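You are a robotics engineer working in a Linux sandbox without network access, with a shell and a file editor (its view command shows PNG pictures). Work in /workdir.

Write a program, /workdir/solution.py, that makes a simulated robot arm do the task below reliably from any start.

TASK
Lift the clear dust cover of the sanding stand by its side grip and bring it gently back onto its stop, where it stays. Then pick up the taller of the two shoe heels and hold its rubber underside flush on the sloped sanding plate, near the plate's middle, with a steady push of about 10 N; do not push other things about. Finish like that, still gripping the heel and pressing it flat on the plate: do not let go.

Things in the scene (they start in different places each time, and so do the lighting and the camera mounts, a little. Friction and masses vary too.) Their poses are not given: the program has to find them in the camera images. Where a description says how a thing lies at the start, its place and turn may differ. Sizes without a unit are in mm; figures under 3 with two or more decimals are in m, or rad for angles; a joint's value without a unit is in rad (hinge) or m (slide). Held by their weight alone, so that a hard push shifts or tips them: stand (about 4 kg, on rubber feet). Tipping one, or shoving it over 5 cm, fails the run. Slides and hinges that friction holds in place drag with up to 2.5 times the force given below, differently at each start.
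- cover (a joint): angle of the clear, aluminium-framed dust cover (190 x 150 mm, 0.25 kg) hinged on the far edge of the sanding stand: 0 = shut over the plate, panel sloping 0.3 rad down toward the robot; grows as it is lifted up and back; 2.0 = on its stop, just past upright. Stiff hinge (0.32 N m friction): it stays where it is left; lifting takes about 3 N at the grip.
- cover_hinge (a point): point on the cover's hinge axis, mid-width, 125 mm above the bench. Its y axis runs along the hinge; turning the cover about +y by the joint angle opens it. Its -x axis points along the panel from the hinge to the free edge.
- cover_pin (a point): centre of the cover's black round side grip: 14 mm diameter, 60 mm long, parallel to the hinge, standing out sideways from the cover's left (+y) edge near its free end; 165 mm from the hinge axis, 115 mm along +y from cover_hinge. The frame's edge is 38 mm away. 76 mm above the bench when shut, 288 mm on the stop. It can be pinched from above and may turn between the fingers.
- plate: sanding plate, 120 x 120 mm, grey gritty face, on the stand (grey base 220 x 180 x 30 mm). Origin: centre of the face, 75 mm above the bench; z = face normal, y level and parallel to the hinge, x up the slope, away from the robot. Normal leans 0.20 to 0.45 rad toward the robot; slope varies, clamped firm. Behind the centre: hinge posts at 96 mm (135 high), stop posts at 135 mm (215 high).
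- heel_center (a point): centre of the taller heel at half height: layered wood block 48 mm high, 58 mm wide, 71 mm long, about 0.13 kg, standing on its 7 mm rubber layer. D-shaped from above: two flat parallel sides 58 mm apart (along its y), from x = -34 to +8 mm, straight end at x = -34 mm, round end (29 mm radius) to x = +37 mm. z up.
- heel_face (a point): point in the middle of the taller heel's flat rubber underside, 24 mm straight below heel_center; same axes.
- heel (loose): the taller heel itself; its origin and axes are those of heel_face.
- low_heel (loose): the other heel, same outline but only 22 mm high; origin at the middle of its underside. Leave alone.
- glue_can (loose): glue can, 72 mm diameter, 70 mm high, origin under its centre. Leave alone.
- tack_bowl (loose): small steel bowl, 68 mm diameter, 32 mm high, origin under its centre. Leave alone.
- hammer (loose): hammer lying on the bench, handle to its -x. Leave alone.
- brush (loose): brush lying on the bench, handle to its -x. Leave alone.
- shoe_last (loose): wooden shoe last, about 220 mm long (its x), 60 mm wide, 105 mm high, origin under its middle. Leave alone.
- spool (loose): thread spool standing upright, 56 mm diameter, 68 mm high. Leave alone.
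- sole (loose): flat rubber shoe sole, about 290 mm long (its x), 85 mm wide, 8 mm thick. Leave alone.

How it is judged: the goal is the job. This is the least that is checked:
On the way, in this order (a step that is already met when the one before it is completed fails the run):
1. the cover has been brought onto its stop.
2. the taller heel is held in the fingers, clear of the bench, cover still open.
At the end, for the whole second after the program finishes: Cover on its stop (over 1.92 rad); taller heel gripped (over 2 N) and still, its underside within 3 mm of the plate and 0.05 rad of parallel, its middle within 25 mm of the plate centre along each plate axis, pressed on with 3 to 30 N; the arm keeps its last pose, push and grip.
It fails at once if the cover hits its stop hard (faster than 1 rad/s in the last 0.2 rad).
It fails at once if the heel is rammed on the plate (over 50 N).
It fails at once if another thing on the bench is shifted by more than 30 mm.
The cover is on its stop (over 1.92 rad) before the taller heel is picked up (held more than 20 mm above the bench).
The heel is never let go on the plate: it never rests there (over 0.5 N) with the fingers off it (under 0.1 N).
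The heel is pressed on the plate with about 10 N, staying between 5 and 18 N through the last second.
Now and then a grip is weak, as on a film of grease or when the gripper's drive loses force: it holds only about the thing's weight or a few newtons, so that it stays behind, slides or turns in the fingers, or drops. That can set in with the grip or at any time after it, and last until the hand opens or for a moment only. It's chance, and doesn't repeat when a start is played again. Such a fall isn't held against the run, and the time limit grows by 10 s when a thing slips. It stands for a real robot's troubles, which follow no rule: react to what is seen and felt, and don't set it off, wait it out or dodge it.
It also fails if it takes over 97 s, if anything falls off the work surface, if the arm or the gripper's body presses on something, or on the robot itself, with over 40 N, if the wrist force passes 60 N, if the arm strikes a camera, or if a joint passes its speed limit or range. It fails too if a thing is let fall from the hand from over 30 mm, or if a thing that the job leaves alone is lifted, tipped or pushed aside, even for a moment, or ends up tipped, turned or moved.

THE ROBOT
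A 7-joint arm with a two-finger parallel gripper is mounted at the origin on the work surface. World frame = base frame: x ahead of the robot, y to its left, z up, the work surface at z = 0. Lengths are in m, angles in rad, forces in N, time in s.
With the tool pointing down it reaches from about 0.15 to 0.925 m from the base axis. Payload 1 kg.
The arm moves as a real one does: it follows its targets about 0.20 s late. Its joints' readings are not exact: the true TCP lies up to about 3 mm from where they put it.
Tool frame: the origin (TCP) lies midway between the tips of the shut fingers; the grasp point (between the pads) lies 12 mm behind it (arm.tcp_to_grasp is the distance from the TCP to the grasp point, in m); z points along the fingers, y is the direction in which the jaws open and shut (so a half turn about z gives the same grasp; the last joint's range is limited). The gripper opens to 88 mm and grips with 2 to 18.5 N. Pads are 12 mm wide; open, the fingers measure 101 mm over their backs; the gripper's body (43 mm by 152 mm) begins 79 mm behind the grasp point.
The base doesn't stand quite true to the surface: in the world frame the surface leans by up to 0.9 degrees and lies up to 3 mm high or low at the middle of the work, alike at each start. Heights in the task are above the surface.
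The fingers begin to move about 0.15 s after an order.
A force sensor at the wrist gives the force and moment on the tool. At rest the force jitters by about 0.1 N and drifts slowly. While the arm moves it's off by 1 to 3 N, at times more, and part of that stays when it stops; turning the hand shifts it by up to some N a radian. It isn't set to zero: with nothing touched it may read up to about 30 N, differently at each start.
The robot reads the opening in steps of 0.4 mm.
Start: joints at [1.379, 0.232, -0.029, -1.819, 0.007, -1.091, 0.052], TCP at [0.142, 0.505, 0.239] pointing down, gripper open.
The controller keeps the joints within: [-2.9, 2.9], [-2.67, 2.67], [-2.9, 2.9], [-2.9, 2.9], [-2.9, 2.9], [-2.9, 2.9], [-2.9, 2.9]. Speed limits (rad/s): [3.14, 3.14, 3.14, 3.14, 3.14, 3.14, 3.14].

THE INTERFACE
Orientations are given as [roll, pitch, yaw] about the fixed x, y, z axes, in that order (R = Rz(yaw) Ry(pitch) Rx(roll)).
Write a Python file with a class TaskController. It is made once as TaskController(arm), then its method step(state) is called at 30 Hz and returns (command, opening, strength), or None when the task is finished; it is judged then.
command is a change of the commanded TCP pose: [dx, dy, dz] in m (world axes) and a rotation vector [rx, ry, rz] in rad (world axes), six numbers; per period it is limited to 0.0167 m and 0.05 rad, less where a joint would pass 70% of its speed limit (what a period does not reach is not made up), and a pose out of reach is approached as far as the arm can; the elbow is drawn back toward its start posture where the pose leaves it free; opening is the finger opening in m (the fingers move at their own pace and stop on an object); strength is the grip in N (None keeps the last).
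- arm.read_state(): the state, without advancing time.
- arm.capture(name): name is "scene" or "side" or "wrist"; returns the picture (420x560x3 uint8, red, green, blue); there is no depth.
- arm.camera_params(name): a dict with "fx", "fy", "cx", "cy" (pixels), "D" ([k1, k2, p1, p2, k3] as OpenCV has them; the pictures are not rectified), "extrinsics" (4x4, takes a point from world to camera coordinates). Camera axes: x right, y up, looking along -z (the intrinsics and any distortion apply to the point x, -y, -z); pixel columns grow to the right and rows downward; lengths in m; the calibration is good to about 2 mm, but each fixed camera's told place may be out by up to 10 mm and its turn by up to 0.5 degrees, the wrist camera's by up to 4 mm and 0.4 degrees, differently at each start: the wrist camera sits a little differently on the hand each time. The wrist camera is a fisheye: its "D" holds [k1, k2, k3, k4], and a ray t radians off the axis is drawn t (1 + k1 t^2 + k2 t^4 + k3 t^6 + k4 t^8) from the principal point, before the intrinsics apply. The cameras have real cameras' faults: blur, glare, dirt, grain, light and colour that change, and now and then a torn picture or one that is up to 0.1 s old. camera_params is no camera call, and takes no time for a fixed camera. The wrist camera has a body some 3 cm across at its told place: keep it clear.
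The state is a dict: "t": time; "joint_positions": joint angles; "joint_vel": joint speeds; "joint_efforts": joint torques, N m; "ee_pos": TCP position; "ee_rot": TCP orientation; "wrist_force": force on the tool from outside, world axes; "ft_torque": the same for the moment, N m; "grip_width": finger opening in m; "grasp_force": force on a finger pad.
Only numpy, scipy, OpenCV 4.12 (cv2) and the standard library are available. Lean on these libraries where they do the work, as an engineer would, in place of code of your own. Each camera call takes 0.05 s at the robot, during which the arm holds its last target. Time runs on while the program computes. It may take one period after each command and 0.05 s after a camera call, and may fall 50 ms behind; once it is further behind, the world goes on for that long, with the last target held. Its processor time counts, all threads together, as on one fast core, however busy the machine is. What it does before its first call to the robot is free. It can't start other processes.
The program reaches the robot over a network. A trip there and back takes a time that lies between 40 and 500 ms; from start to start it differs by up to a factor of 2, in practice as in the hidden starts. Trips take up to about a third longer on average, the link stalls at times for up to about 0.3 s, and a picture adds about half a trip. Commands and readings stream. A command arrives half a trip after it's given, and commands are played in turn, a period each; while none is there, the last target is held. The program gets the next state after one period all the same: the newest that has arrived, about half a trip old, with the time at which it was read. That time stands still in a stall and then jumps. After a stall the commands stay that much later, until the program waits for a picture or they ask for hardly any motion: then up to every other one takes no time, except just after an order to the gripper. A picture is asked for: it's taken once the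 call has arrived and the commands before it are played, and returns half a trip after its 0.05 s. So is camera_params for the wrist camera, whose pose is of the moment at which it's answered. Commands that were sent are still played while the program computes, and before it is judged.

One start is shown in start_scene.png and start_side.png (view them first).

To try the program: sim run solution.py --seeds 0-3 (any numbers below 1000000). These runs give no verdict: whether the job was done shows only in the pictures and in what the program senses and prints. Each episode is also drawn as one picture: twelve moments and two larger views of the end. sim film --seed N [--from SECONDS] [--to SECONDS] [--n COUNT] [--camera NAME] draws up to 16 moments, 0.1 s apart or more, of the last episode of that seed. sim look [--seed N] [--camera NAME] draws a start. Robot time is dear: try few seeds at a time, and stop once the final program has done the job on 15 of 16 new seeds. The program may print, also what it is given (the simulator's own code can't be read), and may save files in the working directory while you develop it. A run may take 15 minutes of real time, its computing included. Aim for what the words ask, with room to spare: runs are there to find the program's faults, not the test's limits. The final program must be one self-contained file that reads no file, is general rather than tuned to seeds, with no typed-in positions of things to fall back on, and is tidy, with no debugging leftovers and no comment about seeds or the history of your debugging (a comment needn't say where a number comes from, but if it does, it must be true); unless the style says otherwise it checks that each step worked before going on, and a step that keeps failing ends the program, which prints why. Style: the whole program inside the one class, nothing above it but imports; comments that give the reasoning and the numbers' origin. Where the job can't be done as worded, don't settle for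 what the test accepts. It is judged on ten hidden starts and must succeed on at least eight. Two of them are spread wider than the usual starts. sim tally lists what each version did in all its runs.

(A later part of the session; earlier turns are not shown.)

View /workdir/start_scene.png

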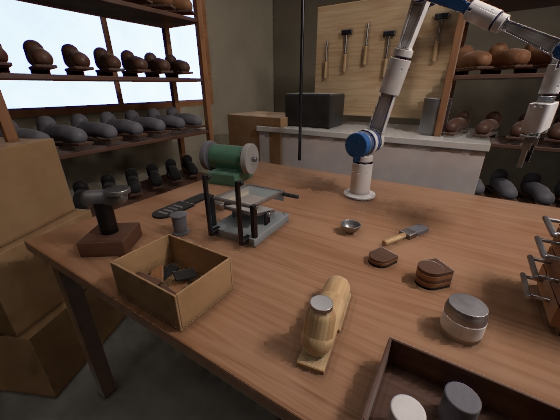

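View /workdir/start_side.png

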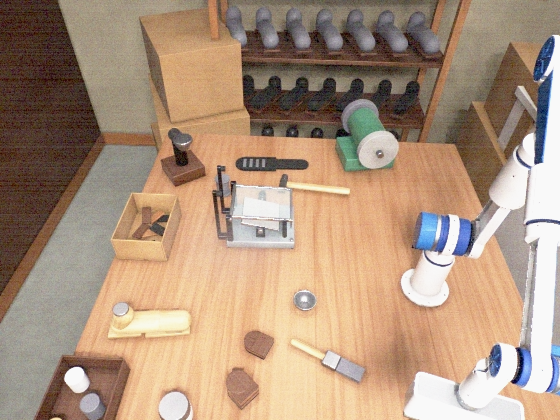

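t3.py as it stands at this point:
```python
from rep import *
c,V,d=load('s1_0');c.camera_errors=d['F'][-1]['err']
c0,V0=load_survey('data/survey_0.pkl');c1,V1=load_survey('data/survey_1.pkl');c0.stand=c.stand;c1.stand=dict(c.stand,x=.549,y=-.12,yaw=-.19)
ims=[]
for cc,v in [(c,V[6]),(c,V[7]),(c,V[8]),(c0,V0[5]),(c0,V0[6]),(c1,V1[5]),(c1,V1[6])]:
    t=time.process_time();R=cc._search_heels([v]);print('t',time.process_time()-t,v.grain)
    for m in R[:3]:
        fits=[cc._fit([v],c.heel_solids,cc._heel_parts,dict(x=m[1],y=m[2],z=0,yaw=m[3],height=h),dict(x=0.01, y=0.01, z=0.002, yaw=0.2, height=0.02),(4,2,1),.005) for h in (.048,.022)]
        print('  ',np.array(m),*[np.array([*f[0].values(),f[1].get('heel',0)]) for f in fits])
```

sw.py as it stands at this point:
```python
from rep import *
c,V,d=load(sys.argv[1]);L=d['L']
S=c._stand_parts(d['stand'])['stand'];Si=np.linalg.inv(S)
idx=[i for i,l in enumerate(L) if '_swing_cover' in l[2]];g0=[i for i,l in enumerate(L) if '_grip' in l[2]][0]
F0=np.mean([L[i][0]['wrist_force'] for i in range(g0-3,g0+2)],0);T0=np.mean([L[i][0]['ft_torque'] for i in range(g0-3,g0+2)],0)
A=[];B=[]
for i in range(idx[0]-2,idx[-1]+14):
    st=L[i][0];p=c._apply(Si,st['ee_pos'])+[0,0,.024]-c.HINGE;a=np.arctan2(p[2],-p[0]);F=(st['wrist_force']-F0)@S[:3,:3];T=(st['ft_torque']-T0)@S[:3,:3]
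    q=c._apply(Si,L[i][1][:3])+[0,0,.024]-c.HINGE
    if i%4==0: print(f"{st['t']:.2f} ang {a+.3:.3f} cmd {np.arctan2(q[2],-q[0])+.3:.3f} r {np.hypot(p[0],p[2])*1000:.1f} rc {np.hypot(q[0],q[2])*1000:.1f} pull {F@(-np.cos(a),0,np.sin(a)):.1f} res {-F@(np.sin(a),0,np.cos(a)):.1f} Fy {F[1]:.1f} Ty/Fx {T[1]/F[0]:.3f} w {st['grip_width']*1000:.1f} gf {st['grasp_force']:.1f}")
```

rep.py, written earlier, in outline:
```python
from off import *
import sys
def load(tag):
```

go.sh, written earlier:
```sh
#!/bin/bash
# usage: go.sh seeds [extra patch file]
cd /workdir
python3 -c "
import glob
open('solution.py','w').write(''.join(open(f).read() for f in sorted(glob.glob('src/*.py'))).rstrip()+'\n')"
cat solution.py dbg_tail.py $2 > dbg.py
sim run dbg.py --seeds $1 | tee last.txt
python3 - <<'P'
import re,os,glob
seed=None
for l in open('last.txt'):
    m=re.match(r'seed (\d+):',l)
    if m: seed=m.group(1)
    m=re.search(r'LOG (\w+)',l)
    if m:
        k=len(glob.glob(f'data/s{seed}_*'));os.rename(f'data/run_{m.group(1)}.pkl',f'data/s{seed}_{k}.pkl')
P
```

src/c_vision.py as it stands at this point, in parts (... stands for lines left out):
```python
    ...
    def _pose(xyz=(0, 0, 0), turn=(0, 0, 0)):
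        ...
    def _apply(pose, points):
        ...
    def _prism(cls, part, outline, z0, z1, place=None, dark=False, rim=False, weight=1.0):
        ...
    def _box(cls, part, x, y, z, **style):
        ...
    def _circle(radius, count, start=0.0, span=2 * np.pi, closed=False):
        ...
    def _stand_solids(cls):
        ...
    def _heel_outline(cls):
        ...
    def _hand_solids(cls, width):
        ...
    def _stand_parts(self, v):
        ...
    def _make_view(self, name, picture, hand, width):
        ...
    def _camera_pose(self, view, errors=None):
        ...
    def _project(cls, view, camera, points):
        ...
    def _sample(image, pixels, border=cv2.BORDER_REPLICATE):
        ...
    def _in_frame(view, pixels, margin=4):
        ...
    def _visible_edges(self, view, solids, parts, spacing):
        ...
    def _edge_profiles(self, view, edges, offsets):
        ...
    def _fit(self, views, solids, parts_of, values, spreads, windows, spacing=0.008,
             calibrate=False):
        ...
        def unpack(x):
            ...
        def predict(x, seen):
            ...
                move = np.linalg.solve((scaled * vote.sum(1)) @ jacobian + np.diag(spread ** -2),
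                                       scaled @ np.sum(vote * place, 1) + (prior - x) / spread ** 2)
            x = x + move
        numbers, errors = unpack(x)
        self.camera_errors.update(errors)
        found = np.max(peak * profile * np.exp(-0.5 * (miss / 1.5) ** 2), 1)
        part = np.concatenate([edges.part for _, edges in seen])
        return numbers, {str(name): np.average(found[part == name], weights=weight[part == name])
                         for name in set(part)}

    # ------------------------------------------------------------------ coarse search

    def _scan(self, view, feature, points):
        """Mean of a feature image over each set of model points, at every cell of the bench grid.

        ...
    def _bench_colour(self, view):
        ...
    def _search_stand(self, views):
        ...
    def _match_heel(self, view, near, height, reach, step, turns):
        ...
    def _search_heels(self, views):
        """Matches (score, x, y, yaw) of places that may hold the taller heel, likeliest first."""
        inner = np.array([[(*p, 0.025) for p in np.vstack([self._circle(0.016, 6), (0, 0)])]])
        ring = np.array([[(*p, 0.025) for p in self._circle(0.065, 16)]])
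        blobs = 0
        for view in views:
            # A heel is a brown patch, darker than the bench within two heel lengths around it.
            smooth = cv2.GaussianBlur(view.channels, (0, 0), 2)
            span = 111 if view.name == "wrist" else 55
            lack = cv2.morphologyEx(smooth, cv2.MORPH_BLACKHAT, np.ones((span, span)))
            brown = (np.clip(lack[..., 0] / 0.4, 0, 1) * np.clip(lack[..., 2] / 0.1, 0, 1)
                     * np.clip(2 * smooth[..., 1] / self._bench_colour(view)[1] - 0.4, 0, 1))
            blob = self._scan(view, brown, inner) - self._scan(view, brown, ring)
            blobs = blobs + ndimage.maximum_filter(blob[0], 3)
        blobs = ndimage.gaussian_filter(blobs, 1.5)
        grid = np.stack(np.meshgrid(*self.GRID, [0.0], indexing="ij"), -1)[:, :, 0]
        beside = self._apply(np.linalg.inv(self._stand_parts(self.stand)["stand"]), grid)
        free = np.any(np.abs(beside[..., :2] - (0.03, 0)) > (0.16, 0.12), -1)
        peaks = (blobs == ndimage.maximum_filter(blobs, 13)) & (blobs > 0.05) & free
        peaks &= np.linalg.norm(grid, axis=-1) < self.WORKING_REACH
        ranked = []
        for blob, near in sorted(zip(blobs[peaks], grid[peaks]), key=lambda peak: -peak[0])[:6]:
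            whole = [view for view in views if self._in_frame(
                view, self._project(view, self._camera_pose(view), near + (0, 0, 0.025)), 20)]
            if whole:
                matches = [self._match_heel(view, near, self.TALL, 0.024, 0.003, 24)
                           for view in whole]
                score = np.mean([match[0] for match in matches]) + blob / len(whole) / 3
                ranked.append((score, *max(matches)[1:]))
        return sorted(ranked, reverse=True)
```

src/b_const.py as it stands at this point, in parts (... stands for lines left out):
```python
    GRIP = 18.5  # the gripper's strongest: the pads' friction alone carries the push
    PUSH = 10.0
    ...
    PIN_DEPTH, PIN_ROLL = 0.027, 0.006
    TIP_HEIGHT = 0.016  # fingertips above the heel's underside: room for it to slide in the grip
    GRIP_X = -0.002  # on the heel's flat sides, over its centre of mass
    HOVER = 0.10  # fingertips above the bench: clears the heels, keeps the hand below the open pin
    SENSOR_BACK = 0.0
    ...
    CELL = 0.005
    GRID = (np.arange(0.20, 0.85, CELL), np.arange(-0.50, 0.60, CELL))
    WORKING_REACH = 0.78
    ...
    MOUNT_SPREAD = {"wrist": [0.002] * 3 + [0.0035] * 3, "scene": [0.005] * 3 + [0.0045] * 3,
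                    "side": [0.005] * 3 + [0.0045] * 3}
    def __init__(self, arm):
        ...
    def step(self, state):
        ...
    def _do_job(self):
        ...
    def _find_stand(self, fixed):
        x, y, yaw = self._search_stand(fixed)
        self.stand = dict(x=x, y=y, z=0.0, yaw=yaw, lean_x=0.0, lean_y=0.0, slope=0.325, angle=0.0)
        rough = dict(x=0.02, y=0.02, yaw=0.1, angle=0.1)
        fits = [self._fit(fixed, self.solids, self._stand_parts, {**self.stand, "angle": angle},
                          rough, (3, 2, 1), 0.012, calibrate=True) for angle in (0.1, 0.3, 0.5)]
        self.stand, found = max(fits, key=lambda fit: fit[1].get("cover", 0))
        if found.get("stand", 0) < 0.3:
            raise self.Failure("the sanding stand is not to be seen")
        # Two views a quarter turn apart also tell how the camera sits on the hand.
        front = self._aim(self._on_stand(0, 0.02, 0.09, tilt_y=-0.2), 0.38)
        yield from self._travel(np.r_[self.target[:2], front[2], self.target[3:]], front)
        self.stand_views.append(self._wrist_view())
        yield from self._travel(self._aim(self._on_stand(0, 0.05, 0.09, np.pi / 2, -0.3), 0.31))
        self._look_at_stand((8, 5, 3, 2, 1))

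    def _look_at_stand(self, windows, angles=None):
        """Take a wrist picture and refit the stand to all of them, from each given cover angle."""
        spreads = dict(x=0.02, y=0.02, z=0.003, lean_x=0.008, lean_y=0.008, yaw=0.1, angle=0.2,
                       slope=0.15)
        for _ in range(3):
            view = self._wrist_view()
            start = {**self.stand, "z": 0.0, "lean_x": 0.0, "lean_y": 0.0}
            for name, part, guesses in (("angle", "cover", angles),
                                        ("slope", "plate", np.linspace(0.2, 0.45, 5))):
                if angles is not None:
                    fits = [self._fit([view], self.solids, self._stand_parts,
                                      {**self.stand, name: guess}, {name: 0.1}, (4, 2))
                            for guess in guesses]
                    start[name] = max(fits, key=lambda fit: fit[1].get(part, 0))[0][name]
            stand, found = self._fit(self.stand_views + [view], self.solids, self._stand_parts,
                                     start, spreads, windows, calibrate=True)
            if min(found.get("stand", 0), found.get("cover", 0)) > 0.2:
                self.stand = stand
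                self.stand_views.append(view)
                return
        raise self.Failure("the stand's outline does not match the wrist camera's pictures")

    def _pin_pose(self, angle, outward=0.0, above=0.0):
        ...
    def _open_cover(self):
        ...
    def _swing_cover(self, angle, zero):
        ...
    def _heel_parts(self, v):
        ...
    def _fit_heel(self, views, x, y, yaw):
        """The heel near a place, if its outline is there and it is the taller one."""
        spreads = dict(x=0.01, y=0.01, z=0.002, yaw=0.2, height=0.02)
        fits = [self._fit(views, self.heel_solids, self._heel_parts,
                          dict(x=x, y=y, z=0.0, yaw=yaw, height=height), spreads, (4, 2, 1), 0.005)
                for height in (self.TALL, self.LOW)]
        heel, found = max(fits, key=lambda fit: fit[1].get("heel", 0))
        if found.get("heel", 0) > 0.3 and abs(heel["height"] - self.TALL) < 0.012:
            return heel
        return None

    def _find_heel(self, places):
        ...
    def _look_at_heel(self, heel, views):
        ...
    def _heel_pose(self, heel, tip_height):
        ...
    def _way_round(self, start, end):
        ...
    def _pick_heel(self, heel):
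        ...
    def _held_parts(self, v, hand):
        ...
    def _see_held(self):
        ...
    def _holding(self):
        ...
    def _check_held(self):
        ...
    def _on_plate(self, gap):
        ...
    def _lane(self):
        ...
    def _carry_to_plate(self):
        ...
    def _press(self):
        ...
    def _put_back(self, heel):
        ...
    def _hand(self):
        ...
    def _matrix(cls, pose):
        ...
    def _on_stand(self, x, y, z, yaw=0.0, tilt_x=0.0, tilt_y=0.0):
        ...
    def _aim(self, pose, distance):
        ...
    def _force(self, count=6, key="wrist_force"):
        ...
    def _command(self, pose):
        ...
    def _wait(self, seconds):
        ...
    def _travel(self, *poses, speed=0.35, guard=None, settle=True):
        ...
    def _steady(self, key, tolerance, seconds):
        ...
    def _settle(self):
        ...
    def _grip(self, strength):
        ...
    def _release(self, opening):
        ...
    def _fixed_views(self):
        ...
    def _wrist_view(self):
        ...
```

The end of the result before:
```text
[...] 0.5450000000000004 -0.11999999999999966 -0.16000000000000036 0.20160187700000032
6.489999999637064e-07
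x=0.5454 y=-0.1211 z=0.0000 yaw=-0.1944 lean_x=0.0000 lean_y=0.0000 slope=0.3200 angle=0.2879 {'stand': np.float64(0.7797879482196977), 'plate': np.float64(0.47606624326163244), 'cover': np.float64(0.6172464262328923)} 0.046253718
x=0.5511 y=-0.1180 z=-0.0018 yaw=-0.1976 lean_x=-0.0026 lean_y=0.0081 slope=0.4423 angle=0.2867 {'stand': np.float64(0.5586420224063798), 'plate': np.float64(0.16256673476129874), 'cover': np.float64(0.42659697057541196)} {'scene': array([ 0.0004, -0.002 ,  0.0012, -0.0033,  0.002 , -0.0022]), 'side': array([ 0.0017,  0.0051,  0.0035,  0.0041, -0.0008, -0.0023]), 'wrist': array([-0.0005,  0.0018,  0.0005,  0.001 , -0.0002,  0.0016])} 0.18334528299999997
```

```bash
cd /workdir; cat > ed.py <<'E'
def sub(f,a,b):
    f={'b':'src/b_const.py','c':'src/c_vision.py','a':'src/a_head.py'}.get(f,f)
    s=open(f).read();assert s.count(a)==1,(a,s.count(a));open(f,'w').write(s.replace(a,b))
def between(f,a,b,new):
    f={'b':'src/b_const.py','c':'src/c_vision.py','a':'src/a_head.py'}.get(f,f)
    s=open(f).read();i=s.index(a);j=s.index(b,i);open(f,'w').write(s[:i]+new+s[j:])
E
python3 - <<'E'
from ed import *
sub('c','''                matches = [self._match_heel(view, near, self.TALL, 0.024, 0.003, 24)
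                           for view in whole]''','''                # A heel's shadow can draw the blob aside by most of its length.
                matches = [self._match_heel(view, near, self.TALL,
                                            0.045 if view.name == "wrist" else 0.024, 0.003, 20)
                           for view in whole]''')
sub('c','''        return numbers, {str(name): np.average(found[part == name], weights=weight[part == name])
                         for name in set(part)}''','''        # Five points that count as missed keep a mere glimpse of a part from scoring high.
        return numbers, {str(name): np.sum((found * weight)[part == name])
                         / (np.sum(weight[part == name]) + 5) for name in set(part)}''')
sub('b','found.get("heel", 0) > 0.3 and','found.get("heel", 0) > 0.52 and')
sub('b','found.get("stand", 0) < 0.3','found.get("stand", 0) < 0.5')
sub('b','found.get("cover", 0)) > 0.2','found.get("cover", 0)) > 0.25')
E
python3 t3.py
cat > patch_sweep.py <<'E'
    def _press(self):
        yield from self._travel(self._on_plate(0.008), speed=0.08)
        yield from self._wait(0.3)
        zero, zero_torque = self._force(9), self._force(9, "ft_torque")
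        normal = -self._matrix(self.target)[:3, 2]
        self.notes=dict(zero=zero,zt=zero_torque,held=self.held,t=self.state['t'])
        base=self.target.copy();depth=0
        for i in range(480):
            push = (self._force(2) - zero) @ normal
            depth += np.clip(6e-4 * (self.PUSH - push), -0.005, 0.005)*self.DT
            t=i*self.DT
            ty=np.interp(t,[6,7,9,10],[0,.05,-.05,0]);tx=np.interp(t,[11,12,14,15],[0,.04,-.04,0])
            p=base+np.r_[-normal*depth,0,tx,ty]
            p[:3]-=(self._matrix(p)[:3,2]-self._matrix(base)[:3,2])*0.016
            yield self._command(p)
        self._check_held()
        return None
E
./go.sh 1 patch_sweep.py; python3 rep.py s1_1; python3 sw.py s1_1 | awk 'NR%2==0'
```

View /workdir/o0.png

View /workdir/o1.png

```text
t 0.6132738870000001 [0.0379 0.0205 0.0124]
   [0.9955 0.514  0.351  0.3142] [0.5147 0.3537 0.0001 0.2715 0.0227 0.7369] [0.5146 0.3537 0.0003 0.274  0.0217 0.7365]
   [ 0.9423  0.532   0.254  -2.5133] [ 0.5353  0.2546 -0.     -2.3806  0.0442  0.8265] [ 0.5353  0.2546  0.0002 -2.3808  0.0428  0.8272]
   [ 0.7161  0.424   0.574  -3.1416] [ 0.4185  0.5815  0.0002 -3.157   0.038   0.5142] [ 0.4222  0.5818 -0.     -3.1647  0.0152  0.4581]
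t 0.45583571600000017 [0.0383 0.0214 0.0129]
   [1.0502 0.515  0.357  0.3142] [ 0.5146  0.3548 -0.0002  0.2593  0.0215  0.8247] [0.5146 0.3548 0.0001 0.26   0.0199 0.8262]
   [ 0.9259  0.535   0.257  -2.5133] [ 0.5354  0.2556  0.0002 -2.3758  0.0461  0.8269] [ 0.5353  0.2555  0.0004 -2.3753  0.0453  0.827 ]
   [ 0.736   0.62    0.427  -3.1416] [ 0.6149  0.4259  0.0002 -3.1673  0.055   0.4131] [ 0.6113  0.4263  0.0003 -3.2535  0.0323  0.4295]
t 0.43933760499999996 [0.038  0.0211 0.0125]
   [ 1.0288  0.537   0.255  -2.1991] [ 0.5374  0.2563  0.0005 -2.3693  0.0462  0.8151] [ 0.5373  0.2563  0.0006 -2.3697  0.0458  0.8159]
   [0.9341 0.517  0.357  0.    ] [0.5158 0.3548 0.0001 0.2568 0.0224 0.8134] [0.5155 0.3547 0.0003 0.2585 0.0213 0.8023]
   [ 0.7531  0.254   0.08   -1.885 ] [ 0.254  0.08   0.    -1.885  0.048  0.   ] [ 0.254  0.08   0.    -1.885  0.022  0.   ]
t 0.38192181299999994 [0.0437 0.0224 0.0134]
   [ 1.0293  0.531   0.254  -2.5133] [ 0.5323  0.2509  0.0007 -2.3907  0.0452  0.752 ] [ 0.5323  0.2512  0.0012 -2.3944  0.0226  0.5729]
   [1.0005 0.512  0.357  0.3142] [0.5128 0.3512 0.     0.2592 0.0205 0.7818] [0.5128 0.3511 0.0002 0.2596 0.0199 0.7829]
   [ 0.7036  0.611   0.429  -3.1416] [ 0.6099  0.4271  0.0002 -3.1875  0.0421  0.2247] [ 0.6104  0.4272  0.0002 -3.1581  0.0375  0.2279]
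t 0.2617010879999997 [0.0443 0.0221 0.0128]
   [ 1.0065  0.531   0.254  -2.5133] [ 0.5326  0.255  -0.     -2.3894  0.0472  0.823 ] [ 0.5326  0.255   0.0002 -2.3894  0.0469  0.8225]
   [ 0.8429  0.51    0.342  -3.1416] [ 0.5143  0.3411 -0.0002 -3.0159  0.0504  0.3885] [ 0.5096  0.3486 -0.0008 -3.1725  0.0023  0.3783]
   [ 0.46    0.394   0.107  -1.2566] [ 0.3964  0.0997  0.0001 -1.2134  0.048   0.    ] [ 0.3964  0.0997  0.0001 -1.2134  0.022   0.    ]
t 0.2835788909999999 [0.0243 0.0194 0.0111]
   [ 0.9893  0.489   0.3    -0.6283] [ 0.4892  0.2978 -0.0003 -0.7229  0.0474  0.7909] [ 0.4899  0.2979  0.0003 -0.7301  0.0283  0.704 ]
   [ 0.8218  0.698   0.342  -1.885 ] [ 0.7003  0.3412  0.0003 -1.7996  0.0442  0.2754] [ 0.7018  0.3509 -0.     -1.8405  0.0333  0.2456]
   [0.6935 0.236  0.168  0.6283] [0.236  0.168  0.     0.6283 0.048  0.    ] [0.236  0.168  0.     0.6283 0.022  0.    ]
t 0.3215523609999993 [0.0244 0.0195 0.0107]
   [ 1.1016  0.489   0.297  -0.6283] [ 0.4866  0.2995  0.0001 -0.709   0.0482  0.7688] [ 0.4865  0.2992  0.0002 -0.701   0.0074  0.6407]
   [ 0.8364  0.586   0.384  -0.9425] [ 0.5884  0.3875 -0.0007 -0.9148  0.0382  0.5422] [ 0.586   0.3913 -0.0006 -0.986   0.0285  0.5583]
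   [0.7128 0.38   0.31   1.5708] [0.3759 0.3052 0.0002 1.5571 0.0315 0.1821] [0.3759 0.3052 0.0002 1.5561 0.0313 0.1805]
seed 1: ran (52.08 s, 1.48 s of it while the program computed)
  peaks (forces smoothed over 0.04 s; joint_speed as a share of its limit): {'wrist_N': 17.67, 'joint_speed': 0.36}
  printed:
    Done: cover on its stop, heel pressed flush on the plate.
    LOG d1cda6
seed 1 drawn, picture: /workdir/pics/film_17_1.png
1 run
0.1 _find_stand/_travel | 6.8 _open_cover/_travel | 10.6 _open_cover/_grip | 11.3 _open_cover/_swing_cover | 17.1 _open_cover/_release | 17.6 _open_cover/_travel | 19.4 _find_heel/_travel | 22.8 _find_heel/_look_at_heel/_travel | 25.3 _pick_heel/_travel | 27.8 _pick_heel/_grip | 28.4 _pick_heel/_travel | 30.1 _carry_to_plate/_travel | 32.6 _press/_travel | 34.1 _press/_wait | 34.4 _press | 50.4 
0.1 [0, 1] x=0.5874 y=-0.0368 yaw=0.1837 angle=0.1486 | cover=0.6333 stand=0.8024 plate=0.5355 
0.1 [0, 1] x=0.5875 y=-0.0366 yaw=0.1837 angle=0.1489 | cover=0.6323 stand=0.8034 plate=0.5280 
0.1 [0, 1] x=0.5872 y=-0.0368 yaw=0.1837 angle=0.1502 | cover=0.6320 stand=0.8033 plate=0.5288 
7.0 [2, 3] x=0.5917 y=-0.0333 z=-0.0010 lean_x=-0.0018 lean_y=-0.0014 yaw=0.1734 angle=0.1369 slope=0.2672 | cover=0.7195 stand=0.5651 plate=0.5609 [ 0.0017  0.001   0.0013  0.0015 -0.0007  0.0002]
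9.0 [2, 3, 4] x=0.5919 y=-0.0337 z=-0.0028 lean_x=-0.0029 lean_y=0.0042 yaw=0.1792 angle=0.1331 slope=0.2769 | cover=0.7142 stand=0.6116 plate=0.5519 [ 0.0028  0.0028 -0.0007 -0.0011 -0.0002  0.0068]
19.6 [2, 3, 4, 5] x=0.5919 y=-0.0334 z=-0.0024 lean_x=-0.0013 lean_y=0.0045 yaw=0.1805 angle=2.0126 slope=0.2678 | cover=0.6998 stand=0.6284 plate=0.6011 [ 0.003   0.003  -0.0001 -0.0016  0.0009  0.0073]
23.1 [6] x=0.5149 y=0.3539 z=-0.0001 yaw=0.2679 height=0.0223 | heel=0.7390 
23.1 [6] x=0.5148 y=0.3541 z=0.0000 yaw=0.2676 height=0.0215 | heel=0.7358 
23.1 [6] x=0.5352 y=0.2545 z=-0.0000 yaw=-2.3862 height=0.0434 | heel=0.8236 
23.1 [6] x=0.5351 y=0.2545 z=0.0002 yaw=-2.3867 height=0.0420 | heel=0.8242 
25.6 [6, 7] x=0.5359 y=0.2539 z=-0.0008 yaw=-2.3863 height=0.0478 | heel=0.7398 
25.6 [6, 7] x=0.5359 y=0.2539 z=-0.0006 yaw=-2.3866 height=0.0476 | heel=0.7391 
28.6 [8] x=-0.0021 y=0.0005 z=0.0163 pitch=-0.0442 | heel=0.6828 
30.3 [9] x=-0.0022 y=0.0005 z=0.0165 pitch=-0.0451 | heel=0.6495 
32.9 [10] x=-0.0031 y=0.0006 z=0.0158 pitch=-0.0786 | heel=0.7409 
50.7 [11] x=-0.0031 y=0.0005 z=0.0146 pitch=-0.0701 | heel=0.7486 
11.47 ang 0.114 cmd 0.133 r 165.9 rc 165.4 pull 1.1 res -2.4 Fy 0.0 Ty/Fx -0.160 w 12.5 gf 12.0
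11.74 ang 0.116 cmd 0.237 r 165.9 rc 165.1 pull -1.3 res 6.0 Fy -0.7 Ty/Fx -0.143 w 12.5 gf 12.0
12.01 ang 0.200 cmd 0.389 r 165.7 rc 164.6 pull -2.9 res 7.3 Fy -2.3 Ty/Fx -0.091 w 12.5 gf 12.0
12.28 ang 0.344 cmd 0.542 r 165.4 rc 164.5 pull -1.5 res 7.0 Fy -0.5 Ty/Fx -0.078 w 12.5 gf 12.0
12.54 ang 0.494 cmd 0.694 r 165.4 rc 164.6 pull 0.0 res 6.1 Fy -1.1 Ty/Fx -0.156 w 12.5 gf 12.0
12.81 ang 0.644 cmd 0.845 r 165.6 rc 165.1 pull 1.3 res 6.8 Fy -1.2 Ty/Fx -0.175 w 12.5 gf 12.0
13.07 ang 0.794 cmd 0.996 r 166.1 rc 165.7 pull 3.3 res 6.6 Fy -0.5 Ty/Fx -0.176 w 12.5 gf 12.2
13.34 ang 0.945 cmd 1.145 r 166.9 rc 166.6 pull 2.0 res 6.6 Fy -1.9 Ty/Fx -0.207 w 12.9 gf 12.6
13.61 ang 1.104 cmd 1.293 r 167.7 rc 167.5 pull 1.5 res 6.8 Fy -2.5 Ty/Fx -0.179 w 12.9 gf 12.2
13.88 ang 1.254 cmd 1.439 r 168.8 rc 168.6 pull 0.5 res 5.8 Fy -2.0 Ty/Fx -0.199 w 13.2 gf 12.0
14.14 ang 1.401 cmd 1.584 r 170.1 rc 169.7 pull -0.3 res 5.7 Fy -1.6 Ty/Fx -0.187 w 13.6 gf 12.0
14.41 ang 1.545 cmd 1.727 r 171.4 rc 170.7 pull -1.0 res 5.7 Fy -1.1 Ty/Fx -0.177 w 13.6 gf 12.0
14.68 ang 1.686 cmd 1.839 r 172.5 rc 171.4 pull -2.4 res 4.7 Fy -1.7 Ty/Fx -0.212 w 13.6 gf 12.0
14.94 ang 1.808 cmd 1.903 r 173.5 rc 171.7 pull -2.9 res 5.9 Fy -2.1 Ty/Fx -0.158 w 13.6 gf 12.0
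15.21 ang 1.884 cmd 1.940 r 174.0 rc 171.9 pull -3.5 res 5.5 Fy -2.1 Ty/Fx -0.166 w 13.6 gf 12.0
15.47 ang 1.928 cmd 1.961 r 174.3 rc 171.8 pull -3.0 res 4.8 Fy -2.3 Ty/Fx -0.186 w 13.6 gf 12.0
15.74 ang 1.954 cmd 1.974 r 174.4 rc 171.8 pull -3.6 res 5.1 Fy -1.3 Ty/Fx -0.182 w 13.6 gf 12.0
16.01 ang 1.969 cmd 1.981 r 174.5 rc 171.7 pull -3.1 res 5.3 Fy -2.0 Ty/Fx -0.175 w 13.6 gf 12.0
16.27 ang 1.977 cmd 1.988 r 174.6 rc 171.6 pull -2.5 res 5.3 Fy -1.5 Ty/Fx -0.173 w 13.6 gf 12.0
16.54 ang 1.984 cmd 1.995 r 174.6 rc 171.6 pull -2.8 res 5.4 Fy -1.8 Ty/Fx -0.170 w 13.6 gf 12.0
16.81 ang 1.991 cmd 2.001 r 174.7 rc 171.6 pull -2.6 res 5.2 Fy -1.6 Ty/Fx -0.175 w 13.6 gf 12.0
17.07 ang 1.995 cmd 2.008 r 174.6 rc 171.5 pull -2.1 res 6.9 Fy -1.7 Ty/Fx -0.173 w 13.6 gf 12.0
17.34 ang 1.996 cmd 2.009 r 174.6 rc 171.5 pull -1.2 res 9.9 Fy -1.4 Ty/Fx -0.170 w 13.6 gf 12.0
```

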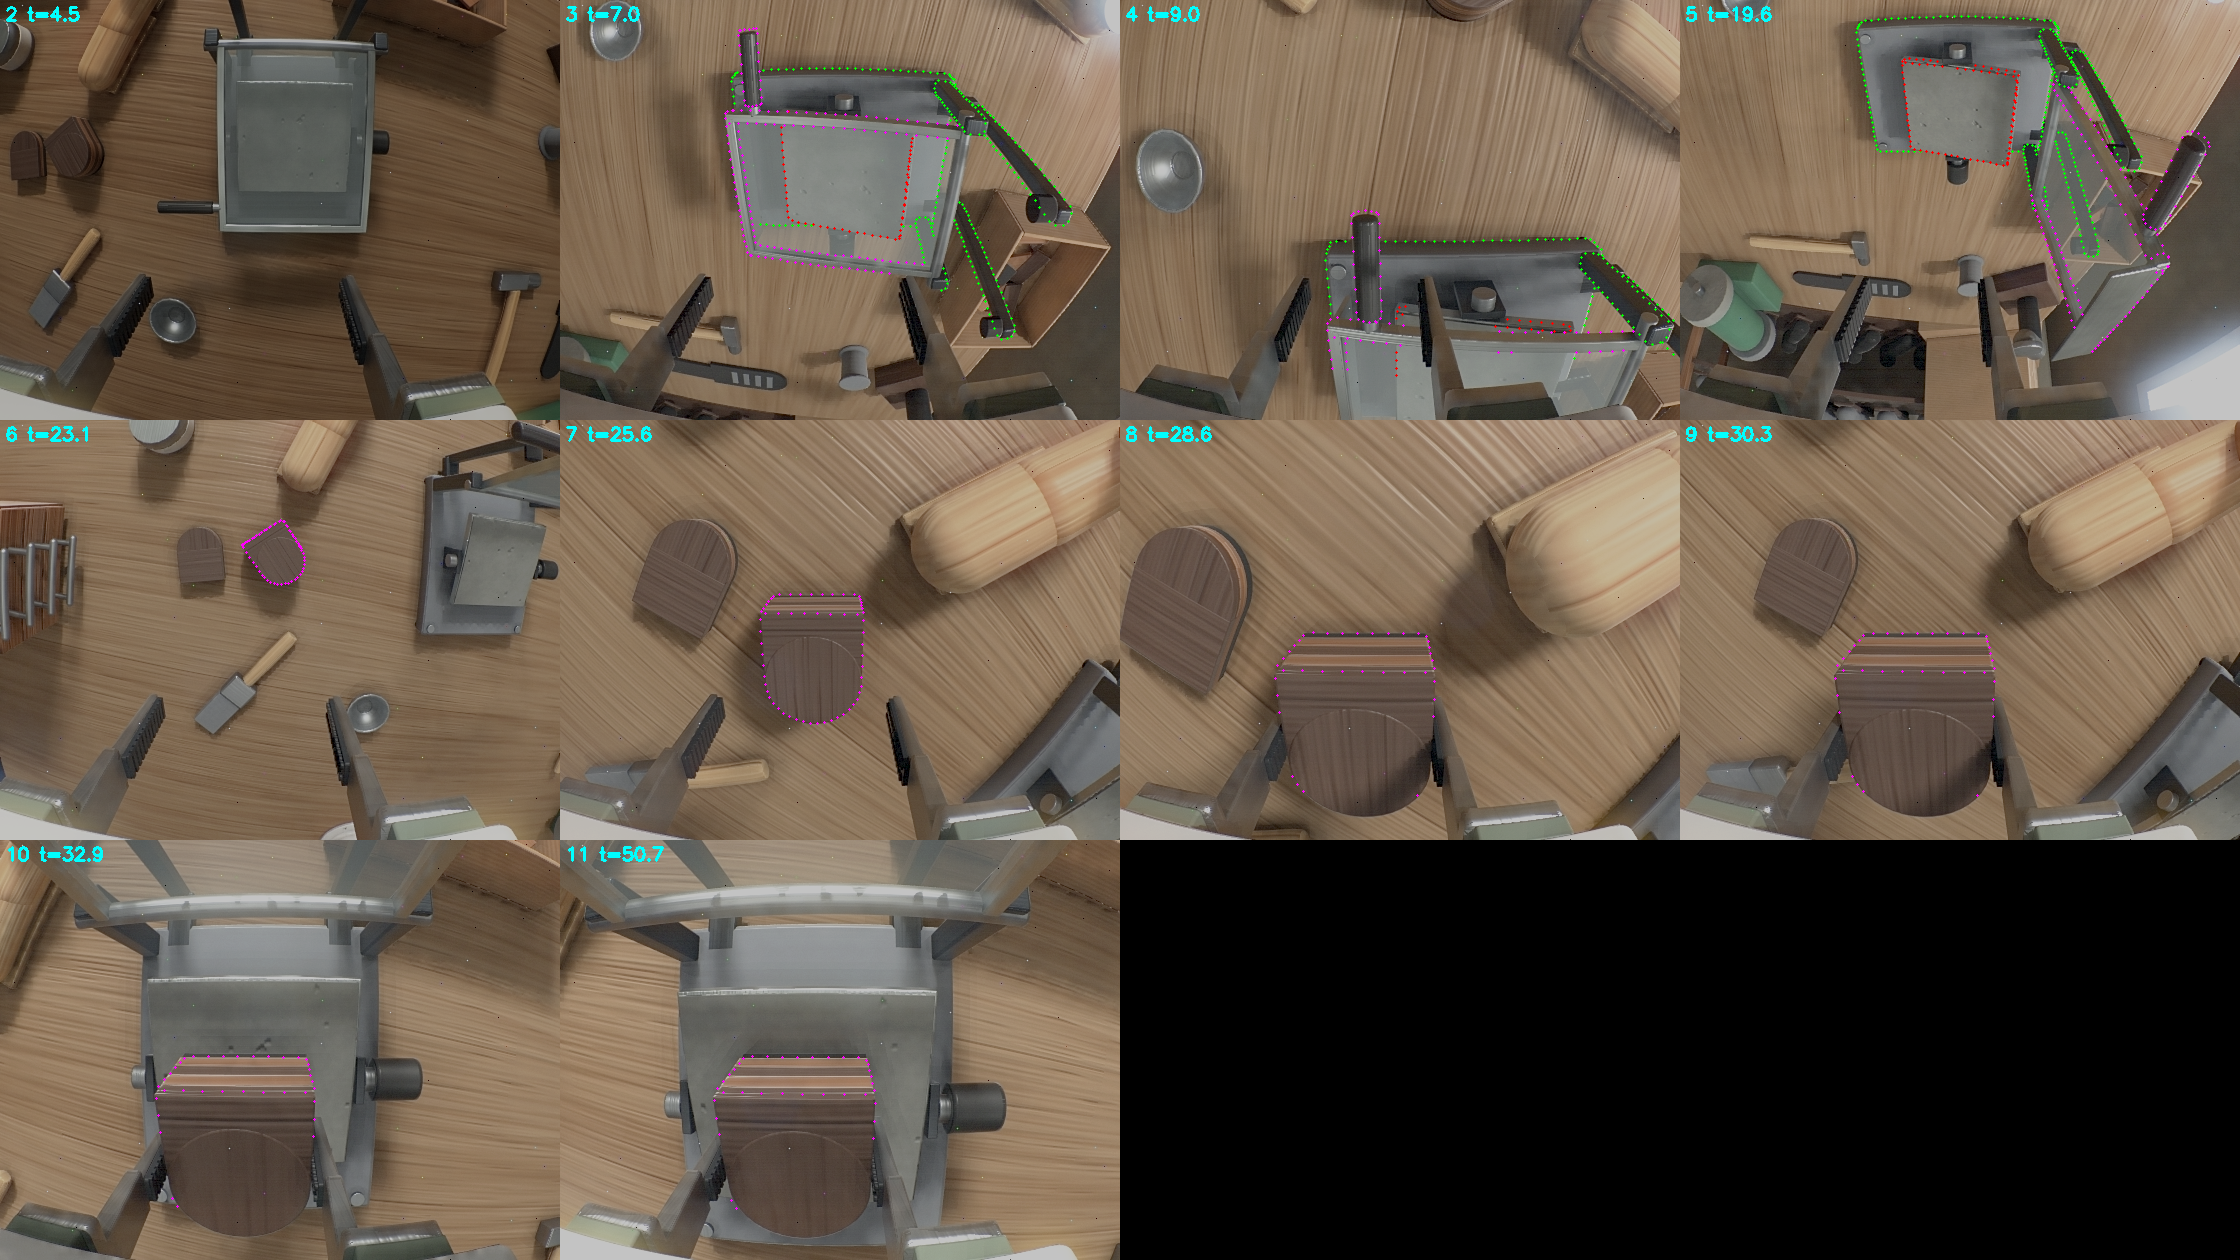

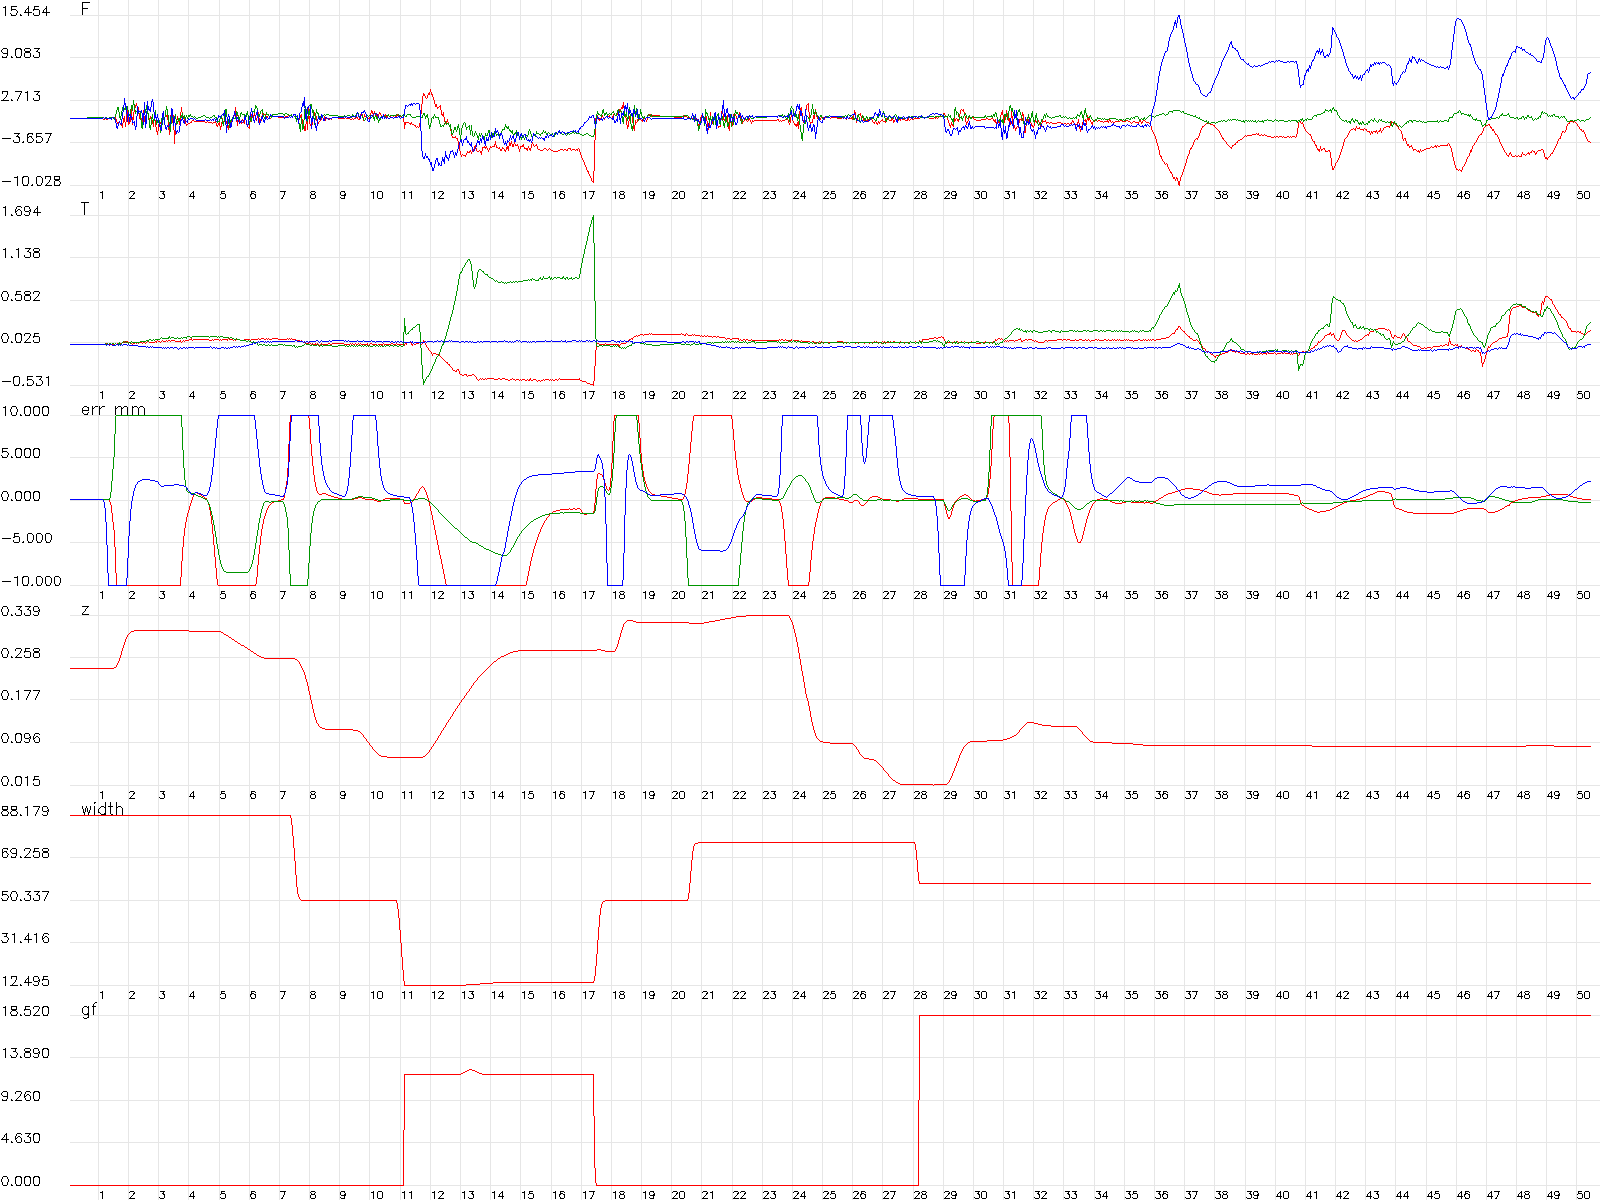

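```bash
cd /workdir; cat > cop.py <<'E'
from rep import *
c,V,d=load(sys.argv[1]);L=d['L'];N=d['notes']
X=[l for l in L if l[2][-1:]==['_press'] and l[0]['t']>N['t']]
t=np.array([l[0]['t'] for l in X]);R=np.array([hand(l[0])[:3,:3] for l in X])
F=np.einsum('nij,ni->nj',R,np.array([l[0]['wrist_force'] for l in X])-N['zero']);T=np.einsum('nij,ni->nj',R,np.array([l[0]['ft_torque'] for l in X])-N['zt'])
from scipy.ndimage import uniform_filter1d as u
F=u(F,3,0);T=u(T,3,0)
out={'F':F}
tilt=np.array([Rot.from_matrix(R[0].T@r).as_rotvec() for r in R]);out['tilt']=tilt
for h in (.19,.21):
    # T = r x F, r=(cx,cy,h)
    fz=np.minimum(F[:,2],-2);cx=(h*F[:,0]-T[:,1])/fz;cy=(T[:,0]+h*F[:,1])/fz
    out[f'cop{h}']=np.c_[cx,cy].clip(-.05,.05)*1000
P=np.array([l[0]['ee_pos'] for l in X]);out['pos']=((P-P[80])@R[0]*1000).clip(-3,3)
plot(out,t,'o1.png',H=260)
# sensor place from the swing: moment about the pin's own axis is unknown, use the others
X=[l for l in L if '_swing_cover' in l[2]][-22:]
print(np.polyfit([l[0]['wrist_force'][0] for l in X],[l[0]['ft_torque'][1] for l in X],1))
E
python3 cop.py s1_1
```

View /workdir/o1.png

View /workdir/pics/film_17_1.png

```text
[-0.158   0.3149]
```

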